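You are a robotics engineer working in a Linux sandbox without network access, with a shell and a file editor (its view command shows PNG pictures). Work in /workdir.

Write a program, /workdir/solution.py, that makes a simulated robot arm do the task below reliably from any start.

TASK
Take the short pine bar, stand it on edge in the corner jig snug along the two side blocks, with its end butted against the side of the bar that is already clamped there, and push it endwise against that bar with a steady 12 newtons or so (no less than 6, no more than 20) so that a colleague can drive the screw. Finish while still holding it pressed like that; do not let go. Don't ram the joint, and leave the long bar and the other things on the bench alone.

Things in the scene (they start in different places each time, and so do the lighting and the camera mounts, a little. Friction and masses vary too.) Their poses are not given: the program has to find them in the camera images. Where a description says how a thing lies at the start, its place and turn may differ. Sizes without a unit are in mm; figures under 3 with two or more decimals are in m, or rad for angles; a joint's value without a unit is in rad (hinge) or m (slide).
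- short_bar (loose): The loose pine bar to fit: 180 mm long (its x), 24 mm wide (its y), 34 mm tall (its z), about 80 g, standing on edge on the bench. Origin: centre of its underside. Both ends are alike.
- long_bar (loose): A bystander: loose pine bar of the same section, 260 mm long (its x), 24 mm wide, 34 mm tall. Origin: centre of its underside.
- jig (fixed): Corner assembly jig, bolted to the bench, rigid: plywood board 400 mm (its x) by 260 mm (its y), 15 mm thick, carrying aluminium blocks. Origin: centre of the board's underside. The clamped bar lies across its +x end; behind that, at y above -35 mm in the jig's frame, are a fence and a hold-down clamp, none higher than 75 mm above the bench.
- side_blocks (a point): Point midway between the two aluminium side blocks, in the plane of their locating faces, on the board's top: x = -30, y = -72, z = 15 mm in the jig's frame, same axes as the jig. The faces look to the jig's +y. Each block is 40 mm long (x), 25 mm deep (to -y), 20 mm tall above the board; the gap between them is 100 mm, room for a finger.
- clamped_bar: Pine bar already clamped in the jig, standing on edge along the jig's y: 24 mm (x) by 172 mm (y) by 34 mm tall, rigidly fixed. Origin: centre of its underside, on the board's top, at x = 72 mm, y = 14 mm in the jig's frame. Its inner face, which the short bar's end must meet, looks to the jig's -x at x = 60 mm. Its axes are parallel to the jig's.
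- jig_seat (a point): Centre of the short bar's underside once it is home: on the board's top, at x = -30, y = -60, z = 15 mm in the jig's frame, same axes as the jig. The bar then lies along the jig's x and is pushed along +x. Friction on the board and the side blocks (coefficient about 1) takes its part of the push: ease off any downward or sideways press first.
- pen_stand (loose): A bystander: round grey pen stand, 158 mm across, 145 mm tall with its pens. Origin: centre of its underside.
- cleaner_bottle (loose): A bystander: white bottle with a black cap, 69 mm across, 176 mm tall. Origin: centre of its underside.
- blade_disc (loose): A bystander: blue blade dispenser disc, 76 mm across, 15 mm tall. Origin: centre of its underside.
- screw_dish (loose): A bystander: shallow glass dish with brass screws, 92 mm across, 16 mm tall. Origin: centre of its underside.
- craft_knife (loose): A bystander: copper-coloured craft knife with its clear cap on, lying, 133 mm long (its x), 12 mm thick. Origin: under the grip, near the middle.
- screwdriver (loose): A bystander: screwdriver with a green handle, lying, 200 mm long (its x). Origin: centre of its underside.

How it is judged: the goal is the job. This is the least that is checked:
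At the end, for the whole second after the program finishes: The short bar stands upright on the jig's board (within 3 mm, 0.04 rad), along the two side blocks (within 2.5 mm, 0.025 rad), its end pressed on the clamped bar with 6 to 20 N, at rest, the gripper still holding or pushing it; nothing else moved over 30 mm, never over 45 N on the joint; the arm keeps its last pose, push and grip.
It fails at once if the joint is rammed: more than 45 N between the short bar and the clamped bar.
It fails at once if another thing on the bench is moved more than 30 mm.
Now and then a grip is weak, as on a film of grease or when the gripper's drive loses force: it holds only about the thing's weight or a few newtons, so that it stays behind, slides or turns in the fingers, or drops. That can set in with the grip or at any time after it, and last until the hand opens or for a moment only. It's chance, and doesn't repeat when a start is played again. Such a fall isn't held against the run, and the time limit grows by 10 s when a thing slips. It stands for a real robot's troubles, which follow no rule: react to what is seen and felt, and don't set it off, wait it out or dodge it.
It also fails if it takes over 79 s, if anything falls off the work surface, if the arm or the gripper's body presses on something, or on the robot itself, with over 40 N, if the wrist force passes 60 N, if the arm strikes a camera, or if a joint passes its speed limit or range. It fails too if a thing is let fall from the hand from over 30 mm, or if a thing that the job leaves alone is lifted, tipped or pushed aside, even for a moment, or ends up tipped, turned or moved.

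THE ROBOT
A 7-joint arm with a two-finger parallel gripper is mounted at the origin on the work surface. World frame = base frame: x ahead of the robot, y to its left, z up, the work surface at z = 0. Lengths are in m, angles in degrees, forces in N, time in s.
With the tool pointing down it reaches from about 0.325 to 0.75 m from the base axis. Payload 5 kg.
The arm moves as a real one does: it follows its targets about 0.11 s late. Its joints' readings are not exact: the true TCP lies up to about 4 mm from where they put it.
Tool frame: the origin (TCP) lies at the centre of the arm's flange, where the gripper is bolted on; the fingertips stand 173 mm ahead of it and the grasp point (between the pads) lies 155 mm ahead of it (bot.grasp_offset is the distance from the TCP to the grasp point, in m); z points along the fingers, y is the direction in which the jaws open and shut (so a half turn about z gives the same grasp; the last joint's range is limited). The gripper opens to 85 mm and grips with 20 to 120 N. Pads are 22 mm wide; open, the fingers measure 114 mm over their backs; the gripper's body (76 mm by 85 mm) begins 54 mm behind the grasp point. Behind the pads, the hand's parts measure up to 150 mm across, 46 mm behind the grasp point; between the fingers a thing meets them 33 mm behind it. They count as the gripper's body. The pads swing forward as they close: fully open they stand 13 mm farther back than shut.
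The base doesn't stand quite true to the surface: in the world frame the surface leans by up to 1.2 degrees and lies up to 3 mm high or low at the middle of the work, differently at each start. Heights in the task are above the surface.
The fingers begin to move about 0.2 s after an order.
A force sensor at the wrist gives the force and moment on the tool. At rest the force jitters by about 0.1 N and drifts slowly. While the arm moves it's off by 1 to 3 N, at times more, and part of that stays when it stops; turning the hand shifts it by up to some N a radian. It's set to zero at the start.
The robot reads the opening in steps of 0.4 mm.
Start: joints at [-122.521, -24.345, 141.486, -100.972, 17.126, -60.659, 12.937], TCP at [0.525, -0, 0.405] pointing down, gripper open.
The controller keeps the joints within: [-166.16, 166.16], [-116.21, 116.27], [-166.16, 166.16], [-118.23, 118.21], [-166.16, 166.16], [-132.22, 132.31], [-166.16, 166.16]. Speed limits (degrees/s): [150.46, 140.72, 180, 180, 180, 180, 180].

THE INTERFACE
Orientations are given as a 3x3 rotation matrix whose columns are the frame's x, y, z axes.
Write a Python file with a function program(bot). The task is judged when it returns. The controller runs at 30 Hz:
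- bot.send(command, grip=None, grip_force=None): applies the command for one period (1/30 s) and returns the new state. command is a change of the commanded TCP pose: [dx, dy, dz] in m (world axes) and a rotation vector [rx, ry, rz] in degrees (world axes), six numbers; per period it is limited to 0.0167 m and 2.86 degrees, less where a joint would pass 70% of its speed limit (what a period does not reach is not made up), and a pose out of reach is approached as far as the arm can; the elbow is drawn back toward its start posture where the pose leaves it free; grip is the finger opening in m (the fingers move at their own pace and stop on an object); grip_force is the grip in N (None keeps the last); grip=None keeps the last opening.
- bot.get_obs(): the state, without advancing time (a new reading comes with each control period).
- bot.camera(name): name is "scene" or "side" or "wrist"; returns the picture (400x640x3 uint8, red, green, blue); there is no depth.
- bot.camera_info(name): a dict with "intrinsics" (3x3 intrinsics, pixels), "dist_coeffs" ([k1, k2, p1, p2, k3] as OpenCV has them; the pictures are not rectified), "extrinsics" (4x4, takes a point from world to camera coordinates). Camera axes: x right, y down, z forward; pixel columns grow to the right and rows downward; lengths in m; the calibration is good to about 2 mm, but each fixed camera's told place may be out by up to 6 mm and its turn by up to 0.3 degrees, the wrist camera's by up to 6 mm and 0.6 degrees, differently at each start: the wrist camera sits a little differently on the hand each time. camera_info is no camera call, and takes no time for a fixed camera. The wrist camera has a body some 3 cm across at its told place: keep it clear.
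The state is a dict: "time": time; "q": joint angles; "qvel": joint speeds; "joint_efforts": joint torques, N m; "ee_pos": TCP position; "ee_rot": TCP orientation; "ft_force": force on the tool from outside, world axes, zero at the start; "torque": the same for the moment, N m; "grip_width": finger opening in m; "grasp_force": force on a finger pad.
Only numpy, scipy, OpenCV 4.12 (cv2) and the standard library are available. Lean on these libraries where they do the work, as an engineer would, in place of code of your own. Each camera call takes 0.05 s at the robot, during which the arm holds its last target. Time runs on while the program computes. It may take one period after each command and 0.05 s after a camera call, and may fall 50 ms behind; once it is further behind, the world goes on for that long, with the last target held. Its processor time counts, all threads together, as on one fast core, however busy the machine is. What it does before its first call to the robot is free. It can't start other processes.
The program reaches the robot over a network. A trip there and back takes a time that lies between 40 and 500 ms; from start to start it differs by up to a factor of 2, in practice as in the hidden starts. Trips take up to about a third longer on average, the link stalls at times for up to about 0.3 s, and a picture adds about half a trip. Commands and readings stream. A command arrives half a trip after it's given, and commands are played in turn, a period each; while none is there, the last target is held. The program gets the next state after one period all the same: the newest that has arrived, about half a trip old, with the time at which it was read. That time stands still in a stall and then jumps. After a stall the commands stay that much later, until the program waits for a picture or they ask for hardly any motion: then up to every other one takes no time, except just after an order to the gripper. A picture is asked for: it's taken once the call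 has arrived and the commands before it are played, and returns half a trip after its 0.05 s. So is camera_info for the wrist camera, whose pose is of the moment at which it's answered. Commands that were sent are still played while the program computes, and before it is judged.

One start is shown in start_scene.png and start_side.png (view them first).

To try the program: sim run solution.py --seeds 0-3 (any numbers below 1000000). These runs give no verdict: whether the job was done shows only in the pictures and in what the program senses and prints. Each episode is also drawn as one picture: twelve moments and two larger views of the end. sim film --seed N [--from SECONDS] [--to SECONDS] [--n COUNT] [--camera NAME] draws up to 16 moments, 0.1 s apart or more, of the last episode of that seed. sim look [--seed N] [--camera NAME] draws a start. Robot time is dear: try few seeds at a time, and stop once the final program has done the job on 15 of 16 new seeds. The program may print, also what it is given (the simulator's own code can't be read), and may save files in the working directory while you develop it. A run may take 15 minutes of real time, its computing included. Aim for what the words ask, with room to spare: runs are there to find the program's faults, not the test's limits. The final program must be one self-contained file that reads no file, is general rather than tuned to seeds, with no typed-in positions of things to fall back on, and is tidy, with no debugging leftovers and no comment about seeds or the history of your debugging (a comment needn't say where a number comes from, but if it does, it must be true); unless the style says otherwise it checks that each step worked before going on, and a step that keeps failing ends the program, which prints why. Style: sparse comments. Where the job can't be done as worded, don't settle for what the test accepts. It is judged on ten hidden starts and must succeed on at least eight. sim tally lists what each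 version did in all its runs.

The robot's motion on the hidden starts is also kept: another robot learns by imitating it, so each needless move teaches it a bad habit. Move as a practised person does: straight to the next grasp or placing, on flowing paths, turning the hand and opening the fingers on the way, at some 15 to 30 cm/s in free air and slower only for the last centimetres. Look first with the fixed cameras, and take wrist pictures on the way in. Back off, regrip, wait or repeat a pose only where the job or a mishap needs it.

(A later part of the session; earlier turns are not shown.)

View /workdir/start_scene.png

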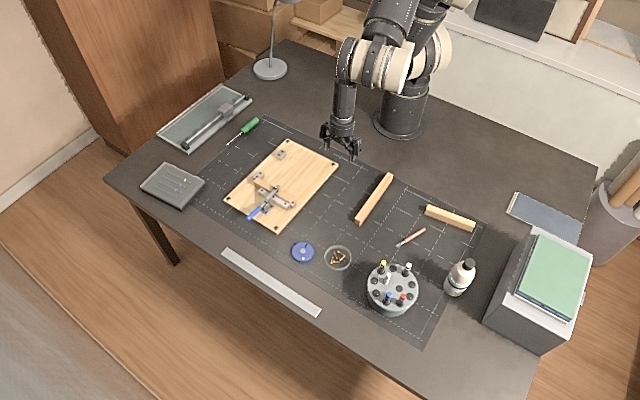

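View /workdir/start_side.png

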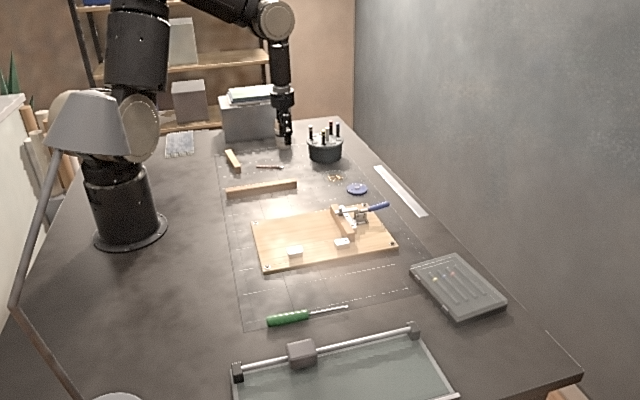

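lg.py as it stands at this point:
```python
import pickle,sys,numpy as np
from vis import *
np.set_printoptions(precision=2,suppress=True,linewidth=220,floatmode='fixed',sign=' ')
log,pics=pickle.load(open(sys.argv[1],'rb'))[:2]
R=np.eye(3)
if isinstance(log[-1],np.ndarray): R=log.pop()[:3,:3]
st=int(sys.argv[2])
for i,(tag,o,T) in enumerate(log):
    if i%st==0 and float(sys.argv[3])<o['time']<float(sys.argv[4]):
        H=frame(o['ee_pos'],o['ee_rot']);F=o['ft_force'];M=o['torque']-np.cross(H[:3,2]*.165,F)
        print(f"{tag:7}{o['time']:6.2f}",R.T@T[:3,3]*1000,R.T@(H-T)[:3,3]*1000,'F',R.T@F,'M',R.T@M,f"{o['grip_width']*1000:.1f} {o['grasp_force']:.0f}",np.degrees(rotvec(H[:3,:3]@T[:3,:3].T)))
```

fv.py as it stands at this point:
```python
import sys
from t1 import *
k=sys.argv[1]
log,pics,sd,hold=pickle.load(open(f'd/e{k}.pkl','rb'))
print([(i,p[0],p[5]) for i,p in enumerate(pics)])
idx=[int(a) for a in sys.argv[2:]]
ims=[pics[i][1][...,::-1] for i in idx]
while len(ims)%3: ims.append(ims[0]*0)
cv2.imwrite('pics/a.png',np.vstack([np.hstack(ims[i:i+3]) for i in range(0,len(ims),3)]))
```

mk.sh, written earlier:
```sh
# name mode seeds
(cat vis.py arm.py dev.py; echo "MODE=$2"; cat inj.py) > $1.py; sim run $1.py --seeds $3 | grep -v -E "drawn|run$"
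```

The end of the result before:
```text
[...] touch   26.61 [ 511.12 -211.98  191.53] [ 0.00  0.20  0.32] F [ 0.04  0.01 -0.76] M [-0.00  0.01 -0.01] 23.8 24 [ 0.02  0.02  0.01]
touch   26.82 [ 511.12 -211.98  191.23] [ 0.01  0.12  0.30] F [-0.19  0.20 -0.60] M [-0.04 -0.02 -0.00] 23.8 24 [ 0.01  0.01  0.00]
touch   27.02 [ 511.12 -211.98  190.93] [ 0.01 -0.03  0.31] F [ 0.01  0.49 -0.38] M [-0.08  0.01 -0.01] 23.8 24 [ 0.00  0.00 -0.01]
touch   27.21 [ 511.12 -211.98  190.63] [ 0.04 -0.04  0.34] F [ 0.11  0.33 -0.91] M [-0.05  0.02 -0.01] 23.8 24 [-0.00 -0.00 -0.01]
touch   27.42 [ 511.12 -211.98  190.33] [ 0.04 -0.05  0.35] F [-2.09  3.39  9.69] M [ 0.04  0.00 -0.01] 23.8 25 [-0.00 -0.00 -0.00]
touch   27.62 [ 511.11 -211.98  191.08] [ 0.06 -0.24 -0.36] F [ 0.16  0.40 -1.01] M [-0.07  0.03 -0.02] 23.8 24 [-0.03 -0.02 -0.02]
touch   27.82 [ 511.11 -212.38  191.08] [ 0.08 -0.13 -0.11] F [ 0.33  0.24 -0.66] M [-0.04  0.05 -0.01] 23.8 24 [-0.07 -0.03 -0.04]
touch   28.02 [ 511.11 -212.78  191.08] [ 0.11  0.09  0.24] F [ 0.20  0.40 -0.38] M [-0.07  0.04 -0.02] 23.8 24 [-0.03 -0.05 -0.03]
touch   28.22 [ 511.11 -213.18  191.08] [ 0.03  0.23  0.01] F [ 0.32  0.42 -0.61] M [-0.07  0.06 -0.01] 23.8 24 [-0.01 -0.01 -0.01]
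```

```bash
cd /workdir; cat vis.py arm.py dev.py > e1.py; (sh mk.sh i3 "('drop',35,'carry',3)" 16 > o1.txt &  sh mk.sh i4 "('drop',62,'carry',3)" 17 > o2.txt & sim run e1.py --seeds 2 > o3.txt; wait); cat o1.txt o2.txt o3.txt
```

```text
seed 16: ran (27.79 s, 1.2 s of it while the program computed)
  peaks (forces smoothed over 0.04 s; joint_speed as a share of its limit): {'wrist_N': 27.44, 'joint_speed': 0.27}
  printed:
    log 9869
    lift 0.0
    inject 6.0333
    EXC Dropped carry 6.8083
    The bar is not in the fingers; looking for it.
    fallen [(111.8, array([461.  ,  54.12,   0.  ]), array([0.  , 0.  , 0.24])), (73.5, array([461.59,  58.21,   0.  ]), array([0.  , 0.  , 0.34]))]
    lift 0.0
    inhand 12.2 12.83 [ 2.49  0.14  2.   26.42 -1.4 ] [  0.56   0.17   1.97 -13.3    3.62]
    touch 19.4 [-3.    2.2  -0.58 -3.    2.2  -0.6 ] [-0.1   0.43  1.35] [-0.02  0.09 -0.03]
    touch 21.7 [-3.   -0.31 -0.57 -3.   -0.35 -0.59] [0.74 5.96 1.4 ] [-0.02 -0.    0.07]
    press 25.1 [ 1.32 -0.54 -0.52  1.32 -0.57 -0.54] [-11.86   1.16   2.28] [ 0.   -0.17  0.11]
    The bar is seated and held against the clamped bar with 11.9 N.
    after [-12.09   1.09   1.28] [-12.31   0.87   1.06] [-11.93   1.16   1.43]
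    qmax [158.  48. 155. 118.  44.  61.  23.] {'find_short_bar': 2, 'grasp': 1, 'close': 28, 'carry': 30, 'find_again': 2, 'lower': 1, 'seat_bar': 1, 'touch': 23, 'press': 12, 'after': 12}
seed 17: ran (40.15 s, 2.71 s of it while the program computed)
  peaks (forces smoothed over 0.04 s; joint_speed as a share of its limit): {'wrist_N': 29.13, 'joint_speed': 0.25}
  printed:
    log 21083
    lift 0.0
    inject 6.95
    EXC Dropped carry 7.8333
    The bar is not in the fingers; looking for it.
    fallen [(44.9, array([ 502.65, -268.17,   15.  ]), array([ 0.  ,  0.  , -4.76])), (51.2, array([ 503.48, -266.22,   15.  ]), array([ 0.  ,  0.  , -5.03]))]
    lift 0.05
    fallen [(40.0, array([ 470.37, -214.69,   15.  ]), array([ 0.  ,  0.  , -4.85])), (44.7, array([ 493.81, -194.81,   15.  ]), array([ 0.  ,  0.  , -5.26]))]
    lift 0.0
    fallen [(40.1, array([ 487.65, -221.91,   15.  ]), array([ 0.  ,  0.  , -3.77])), (44.0, array([ 493.52, -194.84,   15.  ]), array([ 0.  ,  0.  , -4.88]))]
    lift 0.0
    Stopped: the fallen bar will not stand on edge.
    after [0.44 0.46 0.4 ] [-0.04 -0.17  0.09] [0.44 0.46 0.64]
    qmax [164.  52. 162. 117.  37.  61.  24.] {'find_short_bar': 2, 'grasp': 2, 'close': 41, 'carry': 34, 'find_again': 2, 'stand_up': 28, 'open': 1, 'after': 1}
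seed 2: ran (28.12 s, 0.56 s of it while the program computed)
  peaks (forces smoothed over 0.04 s; joint_speed as a share of its limit): {'wrist_N': 19.36, 'joint_speed': 0.71}
  printed:
    log 35096
    inhand 11.73 12.24 [ 15.79   0.66   1.65 -28.86  -4.87] [  1.76   0.46   1.34 -23.58  -1.63]
    touch 17.6 [-3.    2.2   0.48 -3.    2.2   0.52] [-0.47  0.08  2.82] [ 0.03  0.25 -0.02]
    touch 20.0 [-3.    0.91  0.49 -3.    0.28  0.53] [1.95 7.35 0.44] [ 0.05  0.05 -0.04]
    press 25.3 [2.12 0.89 0.99 2.12 0.26 1.03] [-11.77   0.39   1.8 ] [ 0.03 -0.02  0.08]
    The bar is seated and held against the clamped bar with 11.8 N.
    after [-12.48   0.33   0.87] [-12.73   0.22   0.35] [-11.79   0.53   1.2 ]
    qmax [148.  50. 163. 116.  55. 101.  25.] {'find_short_bar': 2, 'grasp': 2, 'close': 2, 'carry': 4, 'lower': 2, 'seat_bar': 1, 'touch': 20, 'press': 18, 'after': 13}
seed 2 drawn, picture: /workdir/pics/film_44_2.png
1 run
```

```bash
cd /workdir; python lg.py d/e21083.pkl 3 0 80 | grep -E "stand_up|open|close" | sed -n '8,80p' | cut -c1-130;  python fv.py 21083 5 6 4 8 9 7 11 12 10 >/dev/null
```

View /workdir/pics/a.png

```text
close   11.94 [ 526.22 -227.12  204.93] [ 0.13  0.07  0.87] F [ 0.35  0.01  0.43] M [-0.03  0.07  0.01] 47.9 0 [ 0.03 -0.07  0.00]
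close   12.04 [ 526.22 -227.12  205.03] [ 0.23  0.07  0.72] F [ 0.26 -0.15  0.66] M [-0.00  0.05  0.01] 47.9 0 [ 0.03 -0.09  0.00]
close   12.12 [ 526.22 -227.12  205.33] [ 0.25  0.07  0.40] F [ 0.42 -0.06  0.47] M [-0.02  0.08  0.01] 44.5 0 [ 0.03 -0.10  0.00]
close   12.23 [ 526.21 -227.11  205.63] [ 0.21 -0.02  0.02] F [-4.89  3.27 26.46] M [ 0.10  0.18  0.08] 33.6 23 [ 0.03 -0.08  0.00
stand_up 12.34 [ 526.20 -227.09  207.24] [ 0.23 -0.03 -1.59] F [-5.70  1.94 26.28] M [ 0.03  0.16  0.07] 33.6 23 [ 0.03 -0.08  0.0
stand_up 12.44 [ 526.17 -227.00  213.13] [ 0.26 -0.12 -7.43] F [-2.62  1.04 15.08] M [-0.08  0.12  0.06] 33.2 22 [ 0.03 -0.08  0.0
stand_up 12.53 [ 526.10 -226.85  223.84] [  0.17  -0.31 -17.65] F [ 0.18  0.05 -0.83] M [-0.02  0.01  0.01] 33.2 24 [ 0.06 -0.06 -
stand_up 12.64 [ 526.00 -226.63  238.55] [ -0.46  -1.08 -27.90] F [-0.19 -0.14 -1.34] M [ 0.01 -0.03  0.01] 33.2 24 [ 0.05  0.15 -
stand_up 12.74 [ 525.89 -226.38  255.81] [ -0.36  -1.51 -34.89] F [ 0.64  0.33 -1.09] M [-0.08  0.10  0.00] 33.2 24 [-0.01  0.18 -
stand_up 12.84 [ 525.77 -226.12  273.57] [ -0.04  -1.13 -37.19] F [ 0.97  0.53 -0.84] M [-0.09  0.15  0.01] 33.2 24 [-0.00  0.07 -
stand_up 12.94 [ 525.50 -225.25  287.31] [  0.16  -1.20 -32.65] F [-0.05  0.46 -0.98] M [-0.08 -0.01 -0.00] 33.2 24 [ 0.05 -0.08 -
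stand_up 13.04 [ 524.31 -220.91  292.58] [  1.72  -4.97 -19.10] F [ 0.70  0.61  0.48] M [-0.12  0.11  0.01] 33.2 24 [ 0.09 -0.27 -
stand_up 13.14 [ 521.83 -211.74  288.59] [  4.29 -13.37   0.28] F [ 0.89 -0.30  0.70] M [ 0.01  0.14  0.01] 33.2 24 [ 0.10 -0.48 -
stand_up 13.24 [ 518.75 -200.27  277.18] [  6.82 -21.56  18.42] F [ 1.10 -0.70  0.75] M [ 0.07  0.12  0.01] 33.2 24 [ 0.10 -0.62 -
stand_up 13.34 [ 515.89 -189.64  262.75] [  6.32 -24.63  28.61] F [ 0.45 -0.18 -0.32] M [-0.04  0.09  0.01] 33.2 24 [ 0.02 -0.31 -
stand_up 13.44 [ 513.73 -181.54  250.49] [  5.32 -20.72  29.14] F [-0.39  0.33  0.04] M [-0.08 -0.06  0.00] 33.2 24 [-0.01 -0.12 -
stand_up 13.54 [ 512.38 -176.49  242.50] [  4.07 -13.29  22.23] F [-0.33  0.16 -0.27] M [ 0.00 -0.07 -0.01] 33.2 24 [-0.01  0.06 -
stand_up 13.62 [ 511.73 -174.08  238.45] [ 2.76 -8.44 15.60] F [ 0.14 -0.14 -1.12] M [ 0.04  0.03  0.00] 33.2 24 [-0.03  0.22  0.1
stand_up 13.73 [ 511.53 -173.33  236.97] [ 0.67 -2.54  5.11] F [-0.05  0.89 -1.05] M [-0.13 -0.01  0.00] 33.2 24 [-0.08  0.38  0.2
stand_up 13.84 [ 511.50 -173.22  236.66] [-0.14 -0.72  0.76] F [-0.27  0.21 -1.55] M [-0.04 -0.05  0.00] 33.2 24 [-0.09  0.30  0.1
stand_up 13.94 [ 511.50 -173.22  236.40] [ 0.01 -0.11  0.42] F [-0.04 -0.03 -0.95] M [-0.01 -0.02 -0.00] 33.2 24 [-0.05  0.10  0.0
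stand_up 14.02 [ 511.50 -173.22  232.70] [ 0.17 -0.04  4.42] F [-0.09  0.15 -0.65] M [-0.04 -0.03 -0.00] 33.2 24 [-0.00 -0.02  0.0
stand_up 14.14 [ 511.50 -173.22  226.22] [ 0.31 -0.11 11.11] F [-0.11  0.08 -0.69] M [-0.02 -0.01  0.01] 33.2 24 [ 0.06 -0.15 -0.0
stand_up 14.24 [ 511.50 -173.22  219.76] [  0.76   0.02  15.35] F [-0.15 -0.03 -0.11] M [-0.02 -0.04 -0.00] 33.2 24 [ 0.06 -0.28 -
stand_up 14.34 [ 511.50 -173.22  214.84] [  0.75   0.39  13.93] F [ 0.47  0.17 -0.48] M [-0.04  0.08  0.02] 33.2 24 [ 0.10 -0.26  
stand_up 14.43 [ 511.50 -173.22  211.97] [ 0.01  0.03  9.27] F [-0.14  0.15 -0.60] M [-0.05 -0.03  0.00] 33.2 24 [ 0.05 -0.03 -0.0
stand_up 14.53 [ 511.50 -173.22  210.84] [-0.76 -0.61  3.99] F [ 0.44 -0.25 -1.28] M [ 0.01  0.08  0.00] 33.2 24 [-0.04  0.20 -0.0
stand_up 14.62 [ 511.50 -173.22  210.65] [-1.08 -0.91  0.33] F [ 0.47  0.06 -1.03] M [-0.04  0.08  0.00] 33.2 24 [-0.08  0.28 -0.0
open    14.73 [ 511.50 -173.22  210.65] [-0.73 -0.61 -0.44] F [-0.11  0.69 -0.68] M [-0.15 -0.02 -0.00] 33.2 24 [-0.04  0.16 -0.05
open    14.79 [ 511.50 -173.22  210.65] [-0.47 -0.41 -0.16] F [ 0.03  0.44 -1.17] M [-0.09 -0.00 -0.00] 33.2 24 [-0.02  0.07 -0.04
open    14.93 [ 511.50 -173.22  210.65] [-0.06 -0.13  0.67] F [-0.15  0.29 -0.95] M [-0.07 -0.05 -0.01] 33.2 24 [ 0.04 -0.07 -0.03
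open    15.03 [ 511.50 -173.22  210.65] [-0.02 -0.04  0.72] F [ 0.02  0.33  0.24] M [-0.07 -0.00 -0.00] 41.5 0 [ 0.05 -0.08 -0.02]
stand_up 15.14 [ 511.49 -173.16  210.62] [-0.02 -0.03  0.68] F [ 0.02  0.40  0.45] M [-0.10  0.00  0.00] 58.8 0 [ 0.06 -0.07 -0.01
stand_up 15.24 [ 511.33 -172.32  210.12] [ 0.22 -0.79  1.00] F [ 0.11  0.42  0.12] M [-0.10  0.02  0.00] 59.9 0 [ 0.05 -0.07 -0.02
stand_up 15.34 [ 510.95 -170.32  208.96] [ 0.60 -2.72  1.95] F [ 0.11  0.09 -0.05] M [-0.04  0.02  0.00] 59.9 0 [ 0.05 -0.05 -0.02
stand_up 15.43 [ 510.41 -167.46  207.30] [ 1.15 -5.57  3.46] F [ 0.19  0.19  0.09] M [-0.05  0.04  0.00] 59.9 0 [ 0.04 -0.04 -0.02
stand_up 15.54 [ 509.79 -164.21  205.42] [ 2.01 -8.61  5.05] F [-0.05  0.20  0.29] M [-0.07 -0.02 -0.00] 59.9 0 [ 0.01 -0.11 -0.05
stand_up 15.63 [ 509.16 -160.90  203.49] [  2.01 -10.73   5.98] F [ 0.22 -0.06  0.34] M [-0.02  0.04  0.00] 59.9 0 [-0.02 -0.08 -0
stand_up 15.73 [ 508.52 -157.58  201.57] [  1.90 -10.85   6.12] F [ 0.21  0.26  0.48] M [-0.08  0.04 -0.01] 59.9 0 [-0.00 -0.05 -0
stand_up 15.84 [ 507.99 -154.76  199.93] [ 1.89 -9.41  5.56] F [ 0.48  0.32  0.20] M [-0.07  0.09  0.01] 59.9 0 [ 0.01 -0.03  0.01
stand_up 15.93 [ 507.67 -153.07  198.95] [ 1.67 -7.70  4.68] F [ 0.11  0.13  0.03] M [-0.03  0.03  0.01] 59.9 0 [ 0.01 -0.01  0.05
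stand_up 16.03 [ 507.53 -152.38  198.55] [ 1.14 -5.14  3.17] F [-0.16 -0.59  0.48] M [-0.00 -0.03  0.00] 59.9 0 [ 0.00 -0.01  0.04
stand_up 16.14 [ 507.51 -152.23  198.46] [ 0.56 -2.28  1.53] F [ 0.27  0.04  0.76] M [-0.10  0.05  0.01] 59.9 0 [ 0.01 -0.00  0.04
stand_up 16.24 [ 507.50 -152.20  198.56] [ 0.25 -0.63  0.46] F [ 0.32 -0.09  0.34] M [-0.08  0.06  0.01] 59.9 0 [ 0.01  0.00  0.05
stand_up 16.33 [ 507.50 -151.86  199.92] [ 0.09 -0.45 -1.30] F [ 0.47 -0.23  0.47] M [-0.07  0.07  0.02] 59.9 0 [ 0.02 -0.00  0.01
stand_up 16.43 [ 507.50 -150.94  202.79] [ 0.01 -1.08 -4.43] F [ 0.49 -0.21  0.93] M [-0.08  0.09  0.02] 59.9 0 [ 0.03 -0.00 -0.04
stand_up 16.54 [ 507.50 -149.42  206.35] [-0.02 -2.50 -7.96] F [ 0.35  0.22  0.34] M [-0.05  0.07  0.01] 59.9 0 [ 0.02  0.02 -0.02
stand_up 16.64 [ 507.50 -147.43  209.88] [ -0.13  -4.58 -10.51] F [ 0.44  0.12  0.19] M [-0.05  0.08  0.02] 59.9 0 [ 0.00  0.01 -0
stand_up 16.74 [ 507.50 -145.05  213.19] [ -0.45  -6.42 -10.89] F [ 0.20 -0.06 -0.17] M [-0.07  0.05  0.00] 59.9 0 [ 0.02  0.05 -0
stand_up 16.82 [ 507.50 -142.30  216.21] [ -0.18  -7.97 -10.35] F [-0.18 -0.23 -0.17] M [-0.02 -0.03 -0.01] 59.9 0 [ 0.01 -0.02 -0
stand_up 16.93 [ 507.50 -139.22  218.92] [ 0.22 -8.58 -8.83] F [ 0.55  0.21  0.11] M [-0.09  0.10  0.01] 59.9 0 [ 0.04 -0.11 -0.04
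stand_up 17.02 [ 507.50 -135.84  221.27] [ 0.36 -9.37 -7.97] F [-0.17 -0.24  0.31] M [ 0.03 -0.04 -0.01] 59.9 0 [ 0.06 -0.12  0.01
stand_up 17.14 [ 507.50 -132.20  223.25] [ 0.24 -9.64 -6.44] F [ 0.13 -0.17 -0.14] M [ 0.01  0.02 -0.00] 59.9 0 [ 0.04 -0.08  0.02
stand_up 17.24 [ 507.50 -128.35  224.81] [  0.07 -10.61  -5.60] F [ 0.13 -0.09  0.00] M [ 0.01  0.03  0.01] 59.9 0 [ 0.02 -0.03  0
stand_up 17.34 [ 507.50 -124.34  225.94] [  0.01 -11.34  -4.49] F [ 0.02 -0.05 -0.12] M [-0.01 -0.00  0.00] 59.9 0 [ 0.01 -0.01 -0
stand_up 17.43 [ 507.50 -120.20  226.61] [  0.02 -12.14  -3.32] F [ 0.15  0.12 -0.39] M [-0.03  0.03  0.00] 59.9 0 [ 0.02 -0.02 -0
stand_up 17.54 [ 507.50 -116.39  226.83] [  0.06 -11.75  -1.76] F [ 0.12  0.57  0.18] M [-0.12  0.02  0.00] 59.9 0 [ 0.02 -0.03 -0
stand_up 17.63 [ 507.50 -114.25  226.78] [  0.07 -10.19  -0.67] F [-0.24  0.03  0.08] M [-0.02 -0.05 -0.01] 59.9 0 [ 0.02 -0.03  0
stand_up 17.74 [ 507.50 -113.58  226.74] [-0.07 -6.37  0.06] F [ 0.49  0.33  0.39] M [-0.08  0.10  0.02] 59.9 0 [ 0.03  0.01  0.01
stand_up 17.82 [ 507.50 -113.51  226.74] [-0.20 -3.14  0.25] F [ 0.05  0.06 -0.16] M [ 0.00  0.02  0.01] 59.9 0 [ 0.03  0.06  0.05
close   22.22 [ 511.14 -156.67  204.93] [ 0.01  0.12  1.89] F [ 0.07  0.26  0.36] M [-0.08  0.02  0.00] 47.9 0 [ 0.05 -0.08 -0.00]
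close   22.30 [ 511.14 -156.67  204.93] [ 0.26  0.24  1.39] F [ 0.00  0.41  0.40] M [-0.11 -0.00 -0.00] 47.9 0 [ 0.05 -0.12  0.01]
close   22.42 [ 511.14 -156.67  205.03] [ 0.23  0.24  0.75] F [-0.27  0.21  0.43] M [-0.07 -0.04 -0.01] 47.9 0 [ 0.05 -0.10  0.02]
close   22.52 [ 511.14 -156.66  205.33] [ 0.15  0.14  0.17] F [-0.01 -0.32  1.09] M [-0.13  0.00  0.01] 37.7 0 [ 0.04 -0.07  0.01]
close   22.62 [ 511.14 -156.66  205.63] [ 0.15  0.08 -0.19] F [-6.28  3.14 27.11] M [-0.03  0.16  0.19] 33.6 23 [ 0.04 -0.07  0.01
stand_up 22.73 [ 511.13 -156.63  207.24] [ 0.15  0.05 -1.75] F [-4.66  0.85 18.56] M [-0.11  0.11  0.17] 33.6 22 [ 0.04 -0.07  0.0
stand_up 22.82 [ 511.09 -156.55  213.13] [ 0.26 -0.04 -7.52] F [-0.32  0.40  1.98] M [-0.18 -0.00  0.02] 33.2 24 [ 0.04 -0.08 -0.0
stand_up 22.93 [ 511.02 -156.39  223.66] [  0.02  -0.36 -17.16] F [-0.13  0.15 -1.05] M [-0.04 -0.03  0.01] 33.2 24 [ 0.05  0.02 -
stand_up 23.02 [ 510.97 -156.97  234.82] [ -0.35  -0.44 -23.33] F [ 0.41  0.18 -1.23] M [-0.05  0.07  0.01] 33.2 24 [-0.01  0.17 -
stand_up 23.10 [ 511.03 -159.89  240.85] [ -0.56   2.24 -21.91] F [-0.67  0.58 -1.83] M [-0.14 -0.10  0.00] 33.2 24 [-0.05  0.19 -
stand_up 23.23 [ 511.16 -163.76  242.15] [ 0.20  6.76 -7.02] F [ 0.45  0.45  0.17] M [-0.08  0.07  0.01] 33.2 24 [ 0.02 -0.14 -0.3
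stand_up 23.32 [ 511.29 -167.46  240.68] [ 1.13  9.87  3.05] F [-0.09  0.36  0.04] M [-0.06 -0.04 -0.00] 33.2 24 [ 0.18 -0.53 -0.3
stand_up 23.40 [ 511.40 -170.33  238.51] [  1.36  10.65   7.00] F [ 0.42  0.89  0.09] M [-0.14  0.05 -0.01] 33.2 24 [ 0.21 -0.54 -
```

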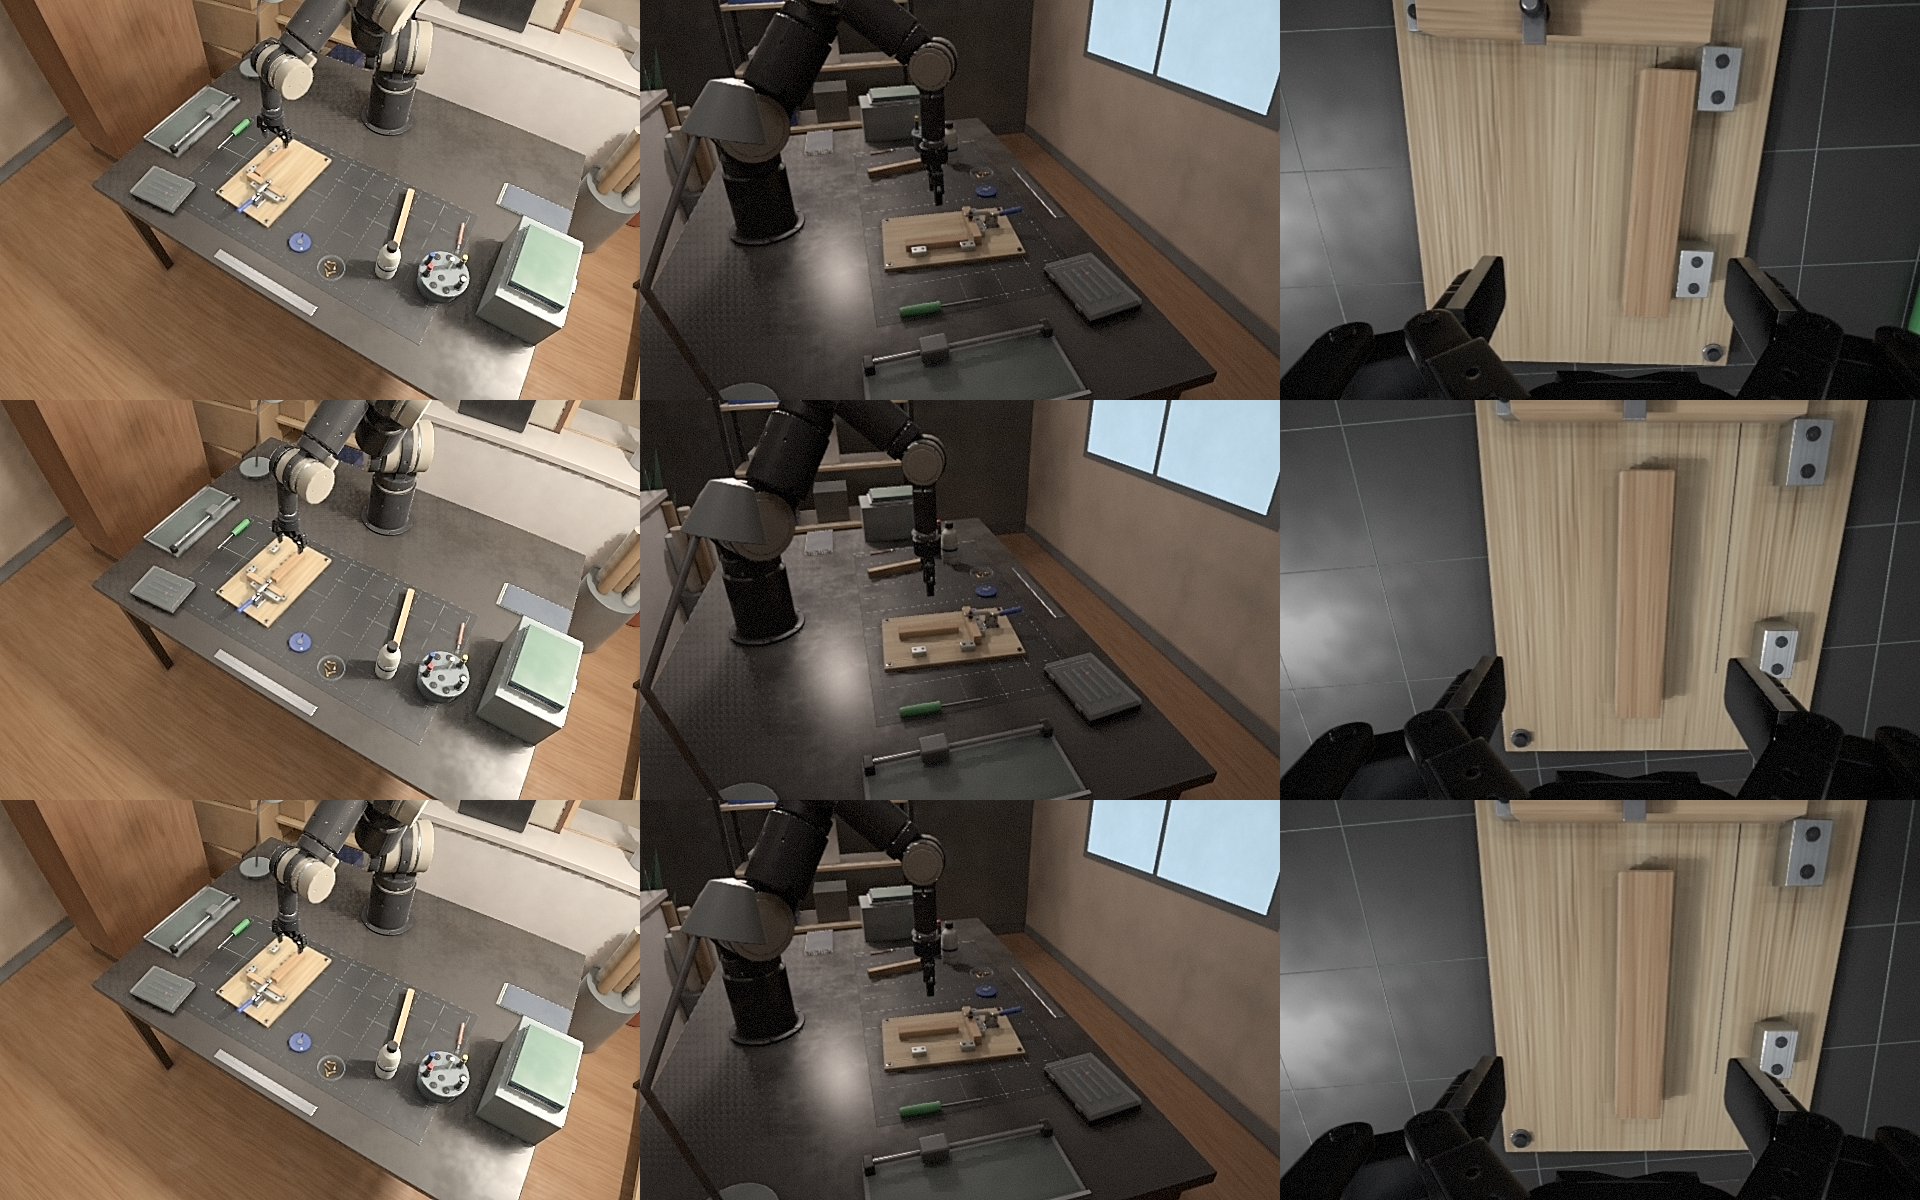

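```bash
cd /workdir; sim film --seed 17 --from 15.8 --to 18.05 --n 16 --camera wrist | tail -1
```

```text
picture: /workdir/pics/part_3_17.png
```

View /workdir/pics/part_3_17.png

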